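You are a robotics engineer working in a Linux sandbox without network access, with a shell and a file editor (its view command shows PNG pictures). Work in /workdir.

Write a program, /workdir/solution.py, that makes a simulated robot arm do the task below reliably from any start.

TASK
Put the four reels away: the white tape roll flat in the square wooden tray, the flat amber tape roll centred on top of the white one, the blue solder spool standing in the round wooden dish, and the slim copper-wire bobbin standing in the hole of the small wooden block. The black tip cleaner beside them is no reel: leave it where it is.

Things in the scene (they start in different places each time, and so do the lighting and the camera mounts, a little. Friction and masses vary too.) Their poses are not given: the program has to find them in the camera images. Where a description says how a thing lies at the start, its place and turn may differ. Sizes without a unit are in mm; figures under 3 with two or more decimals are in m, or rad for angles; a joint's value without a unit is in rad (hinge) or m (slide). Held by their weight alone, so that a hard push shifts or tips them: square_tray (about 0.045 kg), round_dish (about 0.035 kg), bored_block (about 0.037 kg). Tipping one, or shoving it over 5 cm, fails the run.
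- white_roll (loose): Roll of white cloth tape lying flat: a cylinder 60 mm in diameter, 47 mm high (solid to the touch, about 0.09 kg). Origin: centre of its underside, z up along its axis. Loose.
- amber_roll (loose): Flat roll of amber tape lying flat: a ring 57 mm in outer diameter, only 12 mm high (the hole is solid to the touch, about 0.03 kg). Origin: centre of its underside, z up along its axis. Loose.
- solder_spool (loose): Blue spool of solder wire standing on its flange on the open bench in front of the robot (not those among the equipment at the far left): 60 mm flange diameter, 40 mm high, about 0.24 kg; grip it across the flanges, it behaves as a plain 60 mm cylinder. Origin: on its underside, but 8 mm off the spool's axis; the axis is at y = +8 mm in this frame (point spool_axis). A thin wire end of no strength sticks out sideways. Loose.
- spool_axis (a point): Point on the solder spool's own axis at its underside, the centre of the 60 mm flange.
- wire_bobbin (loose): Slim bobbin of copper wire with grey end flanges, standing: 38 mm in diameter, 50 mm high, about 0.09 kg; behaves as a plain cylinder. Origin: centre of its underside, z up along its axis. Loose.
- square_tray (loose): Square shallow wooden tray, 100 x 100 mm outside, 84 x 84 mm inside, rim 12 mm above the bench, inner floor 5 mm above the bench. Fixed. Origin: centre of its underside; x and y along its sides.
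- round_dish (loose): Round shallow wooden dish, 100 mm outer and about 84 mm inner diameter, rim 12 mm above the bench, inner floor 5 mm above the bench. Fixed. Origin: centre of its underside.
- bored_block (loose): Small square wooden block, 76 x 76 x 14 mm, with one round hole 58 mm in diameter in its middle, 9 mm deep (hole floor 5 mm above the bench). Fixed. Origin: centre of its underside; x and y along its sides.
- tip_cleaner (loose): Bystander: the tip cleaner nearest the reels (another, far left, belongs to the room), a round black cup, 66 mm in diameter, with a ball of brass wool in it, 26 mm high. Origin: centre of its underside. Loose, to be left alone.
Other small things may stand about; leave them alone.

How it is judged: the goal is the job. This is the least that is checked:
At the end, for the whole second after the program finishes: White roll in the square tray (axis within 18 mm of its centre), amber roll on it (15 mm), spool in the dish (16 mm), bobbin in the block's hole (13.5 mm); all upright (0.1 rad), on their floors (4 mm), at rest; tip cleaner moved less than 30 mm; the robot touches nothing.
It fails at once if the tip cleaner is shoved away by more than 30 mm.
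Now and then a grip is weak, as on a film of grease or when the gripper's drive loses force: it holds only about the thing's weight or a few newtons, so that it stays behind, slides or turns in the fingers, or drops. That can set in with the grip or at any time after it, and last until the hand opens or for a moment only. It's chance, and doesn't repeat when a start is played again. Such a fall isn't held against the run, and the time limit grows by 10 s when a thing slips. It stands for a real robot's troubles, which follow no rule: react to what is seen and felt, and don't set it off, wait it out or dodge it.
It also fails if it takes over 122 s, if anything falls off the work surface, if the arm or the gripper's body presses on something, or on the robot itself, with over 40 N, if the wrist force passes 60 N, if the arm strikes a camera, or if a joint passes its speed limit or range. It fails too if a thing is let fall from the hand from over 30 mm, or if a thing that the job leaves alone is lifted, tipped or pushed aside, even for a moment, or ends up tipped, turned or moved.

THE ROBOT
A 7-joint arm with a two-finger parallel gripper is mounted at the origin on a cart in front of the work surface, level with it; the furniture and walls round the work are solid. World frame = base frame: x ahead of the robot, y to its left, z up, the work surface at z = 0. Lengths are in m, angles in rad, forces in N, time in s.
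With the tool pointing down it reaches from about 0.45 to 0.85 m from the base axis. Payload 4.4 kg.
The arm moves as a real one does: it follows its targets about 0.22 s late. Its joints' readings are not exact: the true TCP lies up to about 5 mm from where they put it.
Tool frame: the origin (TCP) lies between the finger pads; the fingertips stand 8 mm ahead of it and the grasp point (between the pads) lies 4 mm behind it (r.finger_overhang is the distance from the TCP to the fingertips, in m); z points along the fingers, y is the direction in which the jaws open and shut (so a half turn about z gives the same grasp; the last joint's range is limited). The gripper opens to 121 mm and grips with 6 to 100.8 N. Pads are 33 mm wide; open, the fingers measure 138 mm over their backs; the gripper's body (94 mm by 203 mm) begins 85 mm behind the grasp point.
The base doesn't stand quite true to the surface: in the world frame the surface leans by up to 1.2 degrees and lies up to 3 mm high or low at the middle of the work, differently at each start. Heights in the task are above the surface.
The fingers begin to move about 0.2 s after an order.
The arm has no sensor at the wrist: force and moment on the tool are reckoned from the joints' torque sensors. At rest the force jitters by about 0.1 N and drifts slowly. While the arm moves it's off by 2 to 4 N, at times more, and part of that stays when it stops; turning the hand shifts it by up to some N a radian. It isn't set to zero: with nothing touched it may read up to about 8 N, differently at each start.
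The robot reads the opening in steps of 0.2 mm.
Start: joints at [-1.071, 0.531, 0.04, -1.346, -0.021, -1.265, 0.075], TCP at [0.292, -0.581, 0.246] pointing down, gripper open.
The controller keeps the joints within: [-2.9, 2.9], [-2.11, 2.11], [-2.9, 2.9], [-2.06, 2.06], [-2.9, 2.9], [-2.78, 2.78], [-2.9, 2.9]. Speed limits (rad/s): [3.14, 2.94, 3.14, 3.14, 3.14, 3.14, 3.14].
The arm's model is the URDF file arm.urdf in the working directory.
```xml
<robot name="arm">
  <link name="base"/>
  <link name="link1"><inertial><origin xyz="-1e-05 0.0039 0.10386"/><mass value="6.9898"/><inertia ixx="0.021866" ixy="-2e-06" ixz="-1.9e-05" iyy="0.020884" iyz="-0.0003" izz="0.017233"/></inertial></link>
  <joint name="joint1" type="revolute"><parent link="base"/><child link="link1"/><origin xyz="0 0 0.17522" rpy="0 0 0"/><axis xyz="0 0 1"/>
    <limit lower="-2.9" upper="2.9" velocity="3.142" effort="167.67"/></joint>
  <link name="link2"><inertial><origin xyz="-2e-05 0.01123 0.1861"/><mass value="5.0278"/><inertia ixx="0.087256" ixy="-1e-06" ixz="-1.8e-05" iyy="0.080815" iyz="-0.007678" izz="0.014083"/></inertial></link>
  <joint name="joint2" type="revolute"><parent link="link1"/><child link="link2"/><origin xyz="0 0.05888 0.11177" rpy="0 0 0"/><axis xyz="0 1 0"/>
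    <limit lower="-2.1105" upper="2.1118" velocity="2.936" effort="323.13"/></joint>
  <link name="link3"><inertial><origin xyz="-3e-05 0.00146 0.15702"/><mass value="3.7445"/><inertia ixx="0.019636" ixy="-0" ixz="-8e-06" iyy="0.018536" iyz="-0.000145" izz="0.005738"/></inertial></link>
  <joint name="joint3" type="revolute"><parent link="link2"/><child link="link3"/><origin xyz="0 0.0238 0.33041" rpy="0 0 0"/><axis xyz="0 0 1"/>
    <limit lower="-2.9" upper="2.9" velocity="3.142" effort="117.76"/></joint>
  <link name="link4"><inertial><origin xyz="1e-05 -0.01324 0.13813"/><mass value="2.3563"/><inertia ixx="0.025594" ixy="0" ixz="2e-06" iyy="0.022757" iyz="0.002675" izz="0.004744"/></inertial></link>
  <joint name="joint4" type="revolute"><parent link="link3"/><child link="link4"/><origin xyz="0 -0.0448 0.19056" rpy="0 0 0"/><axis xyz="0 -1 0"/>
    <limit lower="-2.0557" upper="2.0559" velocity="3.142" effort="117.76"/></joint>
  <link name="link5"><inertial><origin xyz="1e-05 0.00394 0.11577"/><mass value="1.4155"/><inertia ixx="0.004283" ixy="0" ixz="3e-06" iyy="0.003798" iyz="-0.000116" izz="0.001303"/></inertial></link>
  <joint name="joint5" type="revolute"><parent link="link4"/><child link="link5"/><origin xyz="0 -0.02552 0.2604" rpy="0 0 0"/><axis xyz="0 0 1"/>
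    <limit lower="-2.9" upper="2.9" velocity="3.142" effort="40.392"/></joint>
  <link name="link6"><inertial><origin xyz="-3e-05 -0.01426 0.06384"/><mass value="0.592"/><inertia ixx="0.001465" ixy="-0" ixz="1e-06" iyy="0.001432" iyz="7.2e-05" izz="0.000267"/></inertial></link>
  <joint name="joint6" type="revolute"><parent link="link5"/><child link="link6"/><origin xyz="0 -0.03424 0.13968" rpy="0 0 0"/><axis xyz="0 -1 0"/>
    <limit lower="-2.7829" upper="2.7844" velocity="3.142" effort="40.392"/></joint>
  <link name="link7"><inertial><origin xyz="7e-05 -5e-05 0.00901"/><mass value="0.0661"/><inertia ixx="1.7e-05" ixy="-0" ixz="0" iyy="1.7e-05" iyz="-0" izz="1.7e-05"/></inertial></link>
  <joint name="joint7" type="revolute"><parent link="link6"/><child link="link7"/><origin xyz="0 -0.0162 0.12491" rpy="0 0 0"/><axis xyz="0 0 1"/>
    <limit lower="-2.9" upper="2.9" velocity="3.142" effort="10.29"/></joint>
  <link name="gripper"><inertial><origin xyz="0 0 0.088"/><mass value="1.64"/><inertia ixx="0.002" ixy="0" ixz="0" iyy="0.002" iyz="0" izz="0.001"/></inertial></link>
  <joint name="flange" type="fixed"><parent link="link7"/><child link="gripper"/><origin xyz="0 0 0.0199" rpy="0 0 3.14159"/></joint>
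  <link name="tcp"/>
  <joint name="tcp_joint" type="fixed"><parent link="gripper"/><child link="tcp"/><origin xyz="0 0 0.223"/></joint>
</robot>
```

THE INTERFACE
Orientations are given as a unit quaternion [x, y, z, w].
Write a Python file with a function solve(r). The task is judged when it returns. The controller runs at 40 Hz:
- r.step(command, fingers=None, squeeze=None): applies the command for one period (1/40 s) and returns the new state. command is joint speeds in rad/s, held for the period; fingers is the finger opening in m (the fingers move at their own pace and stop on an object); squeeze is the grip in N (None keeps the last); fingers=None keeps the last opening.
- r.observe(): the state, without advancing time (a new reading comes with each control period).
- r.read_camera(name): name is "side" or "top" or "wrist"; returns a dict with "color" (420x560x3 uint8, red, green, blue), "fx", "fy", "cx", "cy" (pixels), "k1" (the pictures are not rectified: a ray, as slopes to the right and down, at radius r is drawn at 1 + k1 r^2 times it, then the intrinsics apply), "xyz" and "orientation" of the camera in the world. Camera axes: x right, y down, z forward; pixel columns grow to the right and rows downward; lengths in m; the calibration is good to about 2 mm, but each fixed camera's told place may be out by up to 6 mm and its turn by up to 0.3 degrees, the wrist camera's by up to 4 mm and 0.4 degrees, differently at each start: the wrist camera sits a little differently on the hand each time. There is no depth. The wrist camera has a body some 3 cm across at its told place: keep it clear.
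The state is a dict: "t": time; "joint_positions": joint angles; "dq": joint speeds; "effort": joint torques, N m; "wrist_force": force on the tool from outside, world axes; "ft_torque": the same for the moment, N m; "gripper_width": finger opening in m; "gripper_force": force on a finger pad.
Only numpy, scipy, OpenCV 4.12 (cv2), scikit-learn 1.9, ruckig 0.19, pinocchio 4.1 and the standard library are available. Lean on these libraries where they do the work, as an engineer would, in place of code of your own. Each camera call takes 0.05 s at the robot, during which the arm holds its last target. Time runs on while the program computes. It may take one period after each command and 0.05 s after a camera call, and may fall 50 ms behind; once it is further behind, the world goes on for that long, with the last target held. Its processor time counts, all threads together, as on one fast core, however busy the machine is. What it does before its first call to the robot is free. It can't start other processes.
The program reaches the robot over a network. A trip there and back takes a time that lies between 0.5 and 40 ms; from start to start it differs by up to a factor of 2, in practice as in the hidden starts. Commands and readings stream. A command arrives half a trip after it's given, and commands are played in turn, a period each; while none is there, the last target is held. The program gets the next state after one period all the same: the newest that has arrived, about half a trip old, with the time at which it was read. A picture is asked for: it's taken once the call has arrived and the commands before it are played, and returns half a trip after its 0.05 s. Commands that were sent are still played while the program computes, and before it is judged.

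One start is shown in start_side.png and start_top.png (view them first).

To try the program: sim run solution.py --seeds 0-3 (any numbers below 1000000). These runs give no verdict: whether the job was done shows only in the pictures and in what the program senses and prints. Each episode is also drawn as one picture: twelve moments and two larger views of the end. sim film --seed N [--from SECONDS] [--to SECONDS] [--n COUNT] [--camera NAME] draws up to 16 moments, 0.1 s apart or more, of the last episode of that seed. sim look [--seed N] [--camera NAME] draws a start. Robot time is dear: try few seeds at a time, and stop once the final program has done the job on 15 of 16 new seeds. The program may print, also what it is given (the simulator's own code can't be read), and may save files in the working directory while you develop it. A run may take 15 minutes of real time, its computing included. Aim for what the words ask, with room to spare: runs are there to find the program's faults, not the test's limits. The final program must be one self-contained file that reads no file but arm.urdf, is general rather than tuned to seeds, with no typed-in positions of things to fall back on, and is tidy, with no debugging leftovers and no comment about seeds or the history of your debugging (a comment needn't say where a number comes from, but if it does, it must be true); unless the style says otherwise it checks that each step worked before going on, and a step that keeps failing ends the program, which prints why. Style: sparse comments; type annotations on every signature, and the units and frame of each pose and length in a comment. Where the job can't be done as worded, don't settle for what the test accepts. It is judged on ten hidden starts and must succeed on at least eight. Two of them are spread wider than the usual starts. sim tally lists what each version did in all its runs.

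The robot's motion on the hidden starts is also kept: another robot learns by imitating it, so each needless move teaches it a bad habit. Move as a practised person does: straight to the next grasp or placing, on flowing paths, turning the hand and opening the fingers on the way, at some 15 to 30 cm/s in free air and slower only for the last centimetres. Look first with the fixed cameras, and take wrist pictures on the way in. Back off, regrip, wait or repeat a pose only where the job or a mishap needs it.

View /workdir/start_side.png

View /workdir/start_top.png

```bash
cd /workdir; ls -la; sim --help; sim run --help; sim look --help; sim film --help; nproc; python3 --version
```

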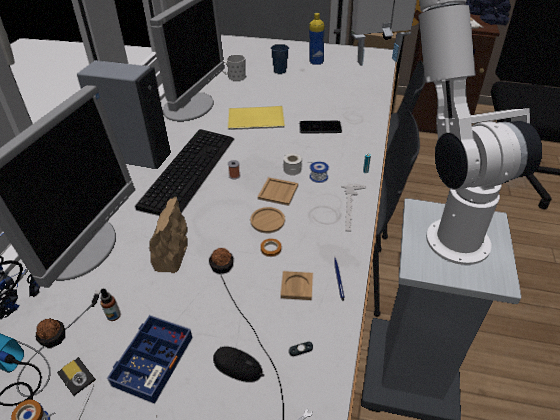

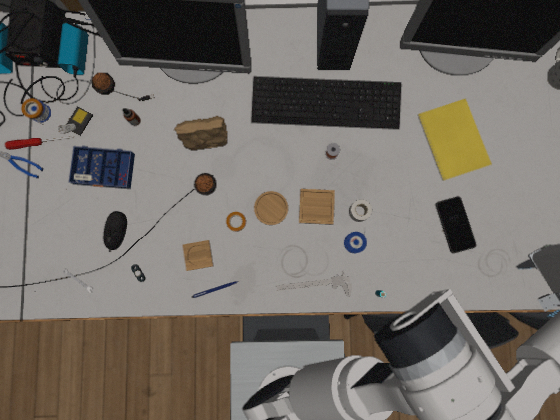

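```text
total 796
drwxr-xr-x  3 agent agent   4096 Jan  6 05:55 .
drwxr-xr-x 23 root  root    4096 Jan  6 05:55 ..
-rw-r--r--  1 agent agent   3484 Jan  1  1970 arm.urdf
drwxr-xr-x  2 agent agent   4096 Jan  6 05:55 pics
-rw-r--r--  1 agent agent 424752 Jan  1  1970 start_side.png
-rw-r--r--  1 agent agent 372276 Jan  1  1970 start_top.png
usage: sim [-h] {run,look,film,tally} ...

positional arguments:
  {run,look,film,tally}

options:
  -h, --help            show this help message and exit
usage: sim run [-h] [--seeds SEEDS] [--film] program

positional arguments:
  program

options:
  -h, --help     show this help message and exit
  --seeds SEEDS
  --film
usage: sim look [-h] [--seed SEED] [--camera CAMERA]

options:
  -h, --help       show this help message and exit
  --seed SEED
  --camera CAMERA
usage: sim film [-h] [--seed SEED] [--from START] [--to STOP] [--n N]
                [--camera CAMERA]

options:
  -h, --help       show this help message and exit
  --seed SEED
  --from START
  --to STOP
  --n N
  --camera CAMERA
4
Python 3.13.15
```

```bash
cd /workdir; ls pics; for s in 0 1 2 3; do sim look --seed $s; done; sim look --seed 0 --camera wrist; sim look --seed 0 --camera top; ls -la pics . ; sim tally
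```

```text
picture: /workdir/pics/look_1.png
picture: /workdir/pics/look_2.png
picture: /workdir/pics/look_3.png
picture: /workdir/pics/look_4.png
picture: /workdir/pics/look_5.png
picture: /workdir/pics/look_6.png
.:
total 796
drwxr-xr-x  3 agent agent   4096 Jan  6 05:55 .
drwxr-xr-x 23 root  root    4096 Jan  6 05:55 ..
-rw-r--r--  1 agent agent   3484 Jan  1  1970 arm.urdf
drwxr-xr-x  2 agent agent   4096 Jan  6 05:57 pics
-rw-r--r--  1 agent agent 424752 Jan  1  1970 start_side.png
-rw-r--r--  1 agent agent 372276 Jan  1  1970 start_top.png

pics:
total 2236
drwxr-xr-x 2 agent agent   4096 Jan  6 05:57 .
drwxr-xr-x 3 agent agent   4096 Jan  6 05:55 ..
-rw-r--r-- 1 agent agent 419232 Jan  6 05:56 look_1.png
-rw-r--r-- 1 agent agent 421664 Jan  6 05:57 look_2.png
-rw-r--r-- 1 agent agent 424098 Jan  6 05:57 look_3.png
-rw-r--r-- 1 agent agent 423156 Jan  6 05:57 look_4.png
-rw-r--r-- 1 agent agent 210291 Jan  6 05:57 look_5.png
-rw-r--r-- 1 agent agent 368706 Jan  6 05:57 look_6.png
no runs yet
```

```bash
cd /workdir; python3 -c "
import cv2,numpy as np
im=[cv2.imread(f'pics/look_{i}.png') for i in range(1,7)]
print([i.shape for i in im])
cv2.imwrite('m.png',np.vstack([np.hstack(im[:3]),np.hstack(im[3:])]))"
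```

View /workdir/m.png

```text
[(420, 560, 3), (420, 560, 3), (420, 560, 3), (420, 560, 3), (420, 560, 3), (420, 560, 3)]
```

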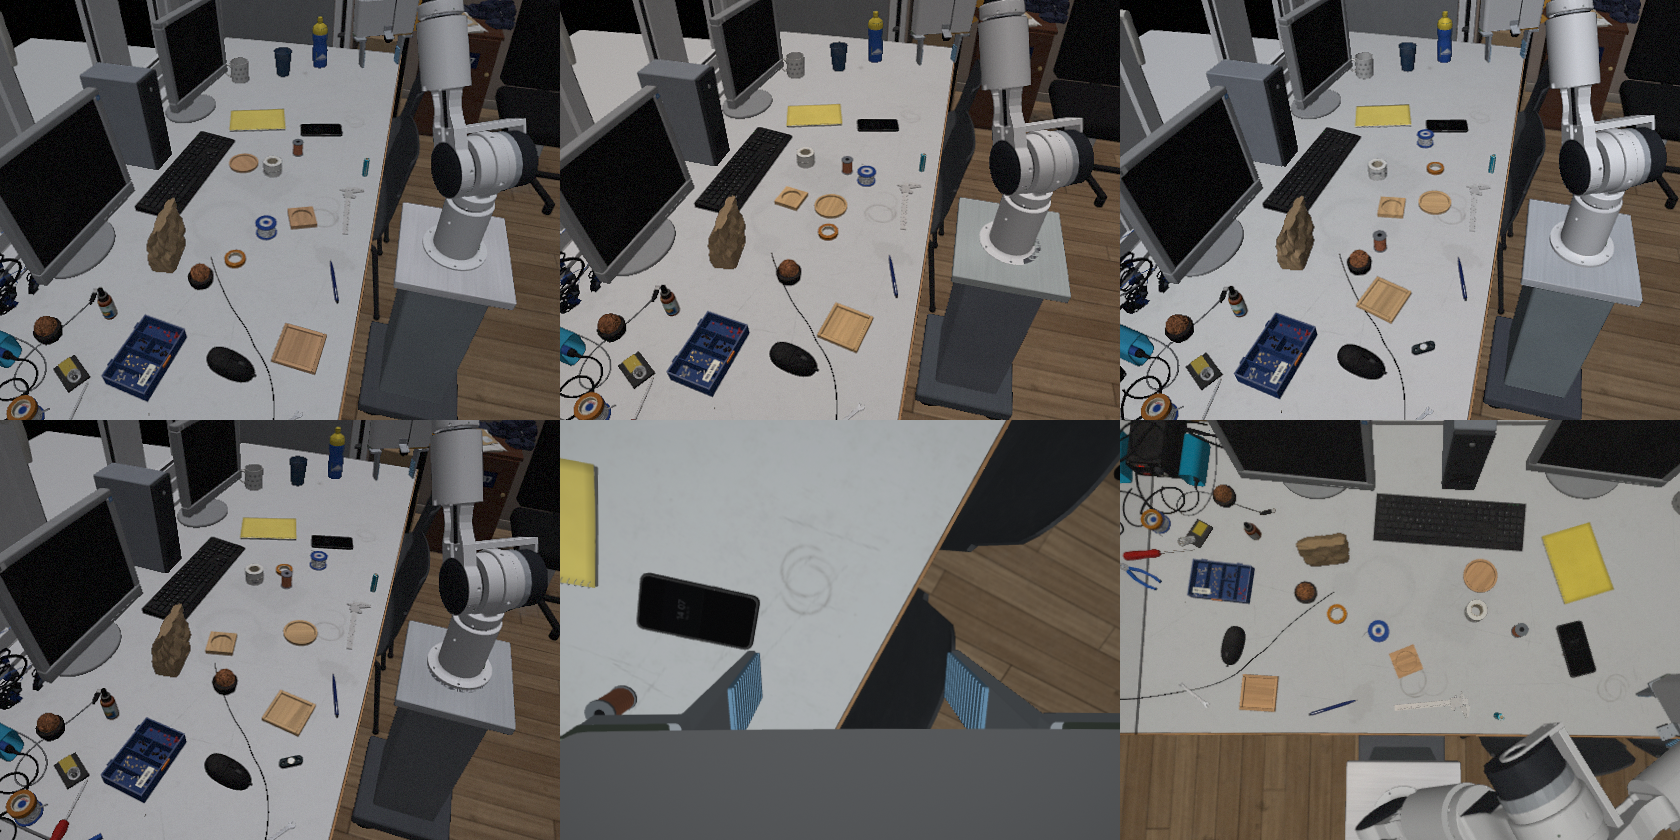

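```bash
cd /workdir; mkdir -p dev data; cat > dev/cap.py <<'E'
import pickle, time, os, numpy as np
def solve(r):
    s=r.observe()
    d={n:r.read_camera(n) for n in ("top","side","wrist")}
    d['state']=s
    k=len(os.listdir('data'))
    pickle.dump(d,open(f'data/cap_{k}_{time.time_ns()%100000}.pkl','wb'))
    print(s, r.finger_overhang, [a for a in dir(r) if a[0]!='_'])
    for n in ("top","side","wrist"):
        print(n,{a:b for a,b in d[n].items() if a!='color'})
    print(r.observe()['t'])
E
time sim run dev/cap.py --seeds 0-3; ls data pics
```

```text
seed 0: ran (1.47 s)
  peaks (forces smoothed over 0.04 s; joint_speed as a share of its limit): {'wrist_N': 0.03, 'joint_speed': 0.0}
  printed:
    {'t': 0.0, 'joint_positions': array([-1.07069385,  0.53120912,  0.04037249, -1.34582888, -0.0212684 ,
           -1.26502428,  0.07540445]), 'dq': array([-0.00155485, -0.00074849, -0.0011616 , -0.00015412,  0.00076576,
            0.003296  ,  0.00037716]), 'effort': array([ -2.84472191, -53.24780181,  -4.40673131,  21.35357013,
            -2.22433484,   0.68754722,   0.14986979]), 'wrist_force': array([ 2.41551188,  3.41405798, -5.64017641]), 'ft_torque': array([ 0.5351332 , -0.14235156,  0.14180234]), 'gripper_force': 0.0, 'gripper_width': 0.12112} 0.008 ['MotionError', 'finger_overhang', 'observe', 'read_camera', 'step']
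    top {'fx': 480.23576243185283, 'fy': 480.23576243185283, 'cx': 278.2079143964039, 'cy': 209.372218904529, 'k1': 0.04689333874239748, 'xyz': array([0.3715363 , 0.00361908, 1.38636151]), 'orientation': array([ 0.70676646, -0.70525499,  0.03588388, -0.04253138])}
    side {'fx': 458.02737014640957, 'fy': 458.02737014640957, 'cx': 277.95733517770833, 'cy': 201.28884601662133, 'k1': -0.07404944023116819, 'xyz': array([0.22847467, 0.94254246, 0.92100627]), 'orientation': array([-0.11902768,  0.90444438, -0.40519347,  0.06025802])}
    wrist {'fx': 338.4234148967159, 'fy': 338.4234148967159, 'cx': 280.793486301886, 'cy': 209.10941776623454, 'k1': 0.026225166691322504, 'xyz': array([ 0.33438266, -0.64926433,  0.44913402]), 'orientation': array([-0.22884942,  0.96553186,  0.12060491, -0.02882053])}
    0.175
seed 1: ran (1.49 s)
  peaks (forces smoothed over 0.04 s; joint_speed as a share of its limit): {'wrist_N': 0.03, 'joint_speed': 0.0}
  printed:
    {'t': 0.0, 'joint_positions': array([-1.07071835,  0.53188169,  0.04035671, -1.34649049, -0.02128081,
           -1.26501277,  0.07539852]), 'dq': array([-0.0013162 , -0.00012731,  0.00179623,  0.00103006,  0.00146057,
            0.00150432,  0.0007653 ]), 'effort': array([ 1.81175775e+00, -4.77978375e+01, -1.33349176e+00,  1.64501933e+01,
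           -7.24147641e-01, -4.57180097e-01, -4.20054298e-02]), 'wrist_force': array([ 0.16899053, -4.13066462, -1.47802959]), 'ft_torque': array([ 0.0203575 ,  0.01180857, -0.04599929]), 'gripper_force': 0.0, 'gripper_width': 0.12112} 0.008 ['MotionError', 'finger_overhang', 'observe', 'read_camera', 'step']
    top {'fx': 480.23576243185283, 'fy': 480.23576243185283, 'cx': 278.2079143964039, 'cy': 209.372218904529, 'k1': 0.04689333874239748, 'xyz': array([0.39368642, 0.00987203, 1.38103414]), 'orientation': array([-0.69993337,  0.71332019, -0.02744835,  0.02267528])}
    side {'fx': 458.02737014640957, 'fy': 458.02737014640957, 'cx': 277.95733517770833, 'cy': 201.28884601662133, 'k1': -0.07404944023116819, 'xyz': array([0.26118953, 0.95874987, 0.93397752]), 'orientation': array([-0.11557949,  0.90629594, -0.4039886 ,  0.04541212])}
    wrist {'fx': 338.4234148967159, 'fy': 338.4234148967159, 'cx': 280.793486301886, 'cy': 209.10941776623454, 'k1': 0.026225166691322504, 'xyz': array([ 0.33431901, -0.64920462,  0.44833203]), 'orientation': array([-0.22881545,  0.96545428,  0.12124203, -0.02901535])}
    0.1833
seed 2: ran (1.47 s)
  peaks (forces smoothed over 0.04 s; joint_speed as a share of its limit): {'wrist_N': 0.03, 'joint_speed': 0.0}
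  printed:
    {'t': 0.0, 'joint_positions': array([-1.07068057,  0.53121186,  0.04037319, -1.34582919, -0.02126715,
           -1.26501458,  0.07540071]), 'dq': array([ 0.00100301,  0.0005045 ,  0.00095935, -0.00096608,  0.00093342,
           -0.00027323,  0.00035514]), 'effort': array([ -0.21884648, -52.88132709,  -2.60750211,  20.05622839,
            -1.60343379,  -0.07372769,   0.05471962]), 'wrist_force': array([-0.19158531, -0.85385902, -5.07335902]), 'ft_torque': array([ 0.17443112, -0.36728811,  0.05395401]), 'gripper_force': 0.0, 'gripper_width': 0.12112} 0.008 ['MotionError', 'finger_overhang', 'observe', 'read_camera', 'step']
    top {'fx': 480.23576243185283, 'fy': 480.23576243185283, 'cx': 278.2079143964039, 'cy': 209.372218904529, 'k1': 0.04689333874239748, 'xyz': array([ 0.35215207, -0.01869208,  1.40662738]), 'orientation': array([-0.69517656,  0.71662334, -0.03289698,  0.0458075 ])}
    side {'fx': 458.02737014640957, 'fy': 458.02737014640957, 'cx': 277.95733517770833, 'cy': 201.28884601662133, 'k1': -0.07404944023116819, 'xyz': array([0.24754119, 0.93974651, 0.93757385]), 'orientation': array([-0.11732441,  0.9086738 , -0.395243  ,  0.06580175])}
    wrist {'fx': 338.4234148967159, 'fy': 338.4234148967159, 'cx': 280.793486301886, 'cy': 209.10941776623454, 'k1': 0.026225166691322504, 'xyz': array([ 0.33438514, -0.64926195,  0.44913646]), 'orientation': array([-0.22885337,  0.96553087,  0.12060573, -0.0288188 ])}
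    0.175
seed 3: ran (1.47 s)
  peaks (forces smoothed over 0.04 s; joint_speed as a share of its limit): {'wrist_N': 0.02, 'joint_speed': 0.0}
  printed:
    {'t': 0.0, 'joint_positions': array([-1.070673  ,  0.53121061,  0.04037883, -1.34648477, -0.02125213,
           -1.26500609,  0.07540194]), 'dq': array([ 1.01011533e-04,  8.26167351e-04, -2.67269235e-04, -5.82629181e-04,
           -3.87769379e-05, -1.18718495e-03,  1.63927531e-04]), 'effort': array([ -2.46629095, -49.23458003,  -3.53748006,  16.0389154 ,
            -1.38610626,  -0.15742406,   0.08825159]), 'wrist_force': array([1.87776675, 0.57515395, 1.31351026]), 'ft_torque': array([-0.0180982 , -0.13604334,  0.07815962]), 'gripper_force': 0.0, 'gripper_width': 0.12112} 0.008 ['MotionError', 'finger_overhang', 'observe', 'read_camera', 'step']
    top {'fx': 480.23576243185283, 'fy': 480.23576243185283, 'cx': 278.2079143964039, 'cy': 209.372218904529, 'k1': 0.04689333874239748, 'xyz': array([ 0.34455574, -0.00765235,  1.39739701]), 'orientation': array([-0.70137623,  0.71047504, -0.03735582,  0.04360221])}
    side {'fx': 458.02737014640957, 'fy': 458.02737014640957, 'cx': 277.95733517770833, 'cy': 201.28884601662133, 'k1': -0.07404944023116819, 'xyz': array([0.20948558, 0.94491494, 0.91995605]), 'orientation': array([-0.14367474,  0.90280238, -0.4003755 ,  0.06328418])}
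    wrist {'fx': 338.4234148967159, 'fy': 338.4234148967159, 'cx': 280.793486301886, 'cy': 209.10941776623454, 'k1': 0.026225166691322504, 'xyz': array([ 0.3343087 , -0.64909067,  0.44882454]), 'orientation': array([-0.22885596,  0.96548844,  0.12091786, -0.02891171])}
    0.175
4 run
data:
cap_0_85921.pkl
cap_1_19735.pkl
cap_2_43898.pkl
cap_3_15887.pkl

pics:
look_1.png
look_2.png
look_3.png
look_4.png
look_5.png
look_6.png

real	0m28.209s
user	0m0.050s
sys	0m0.041s
```

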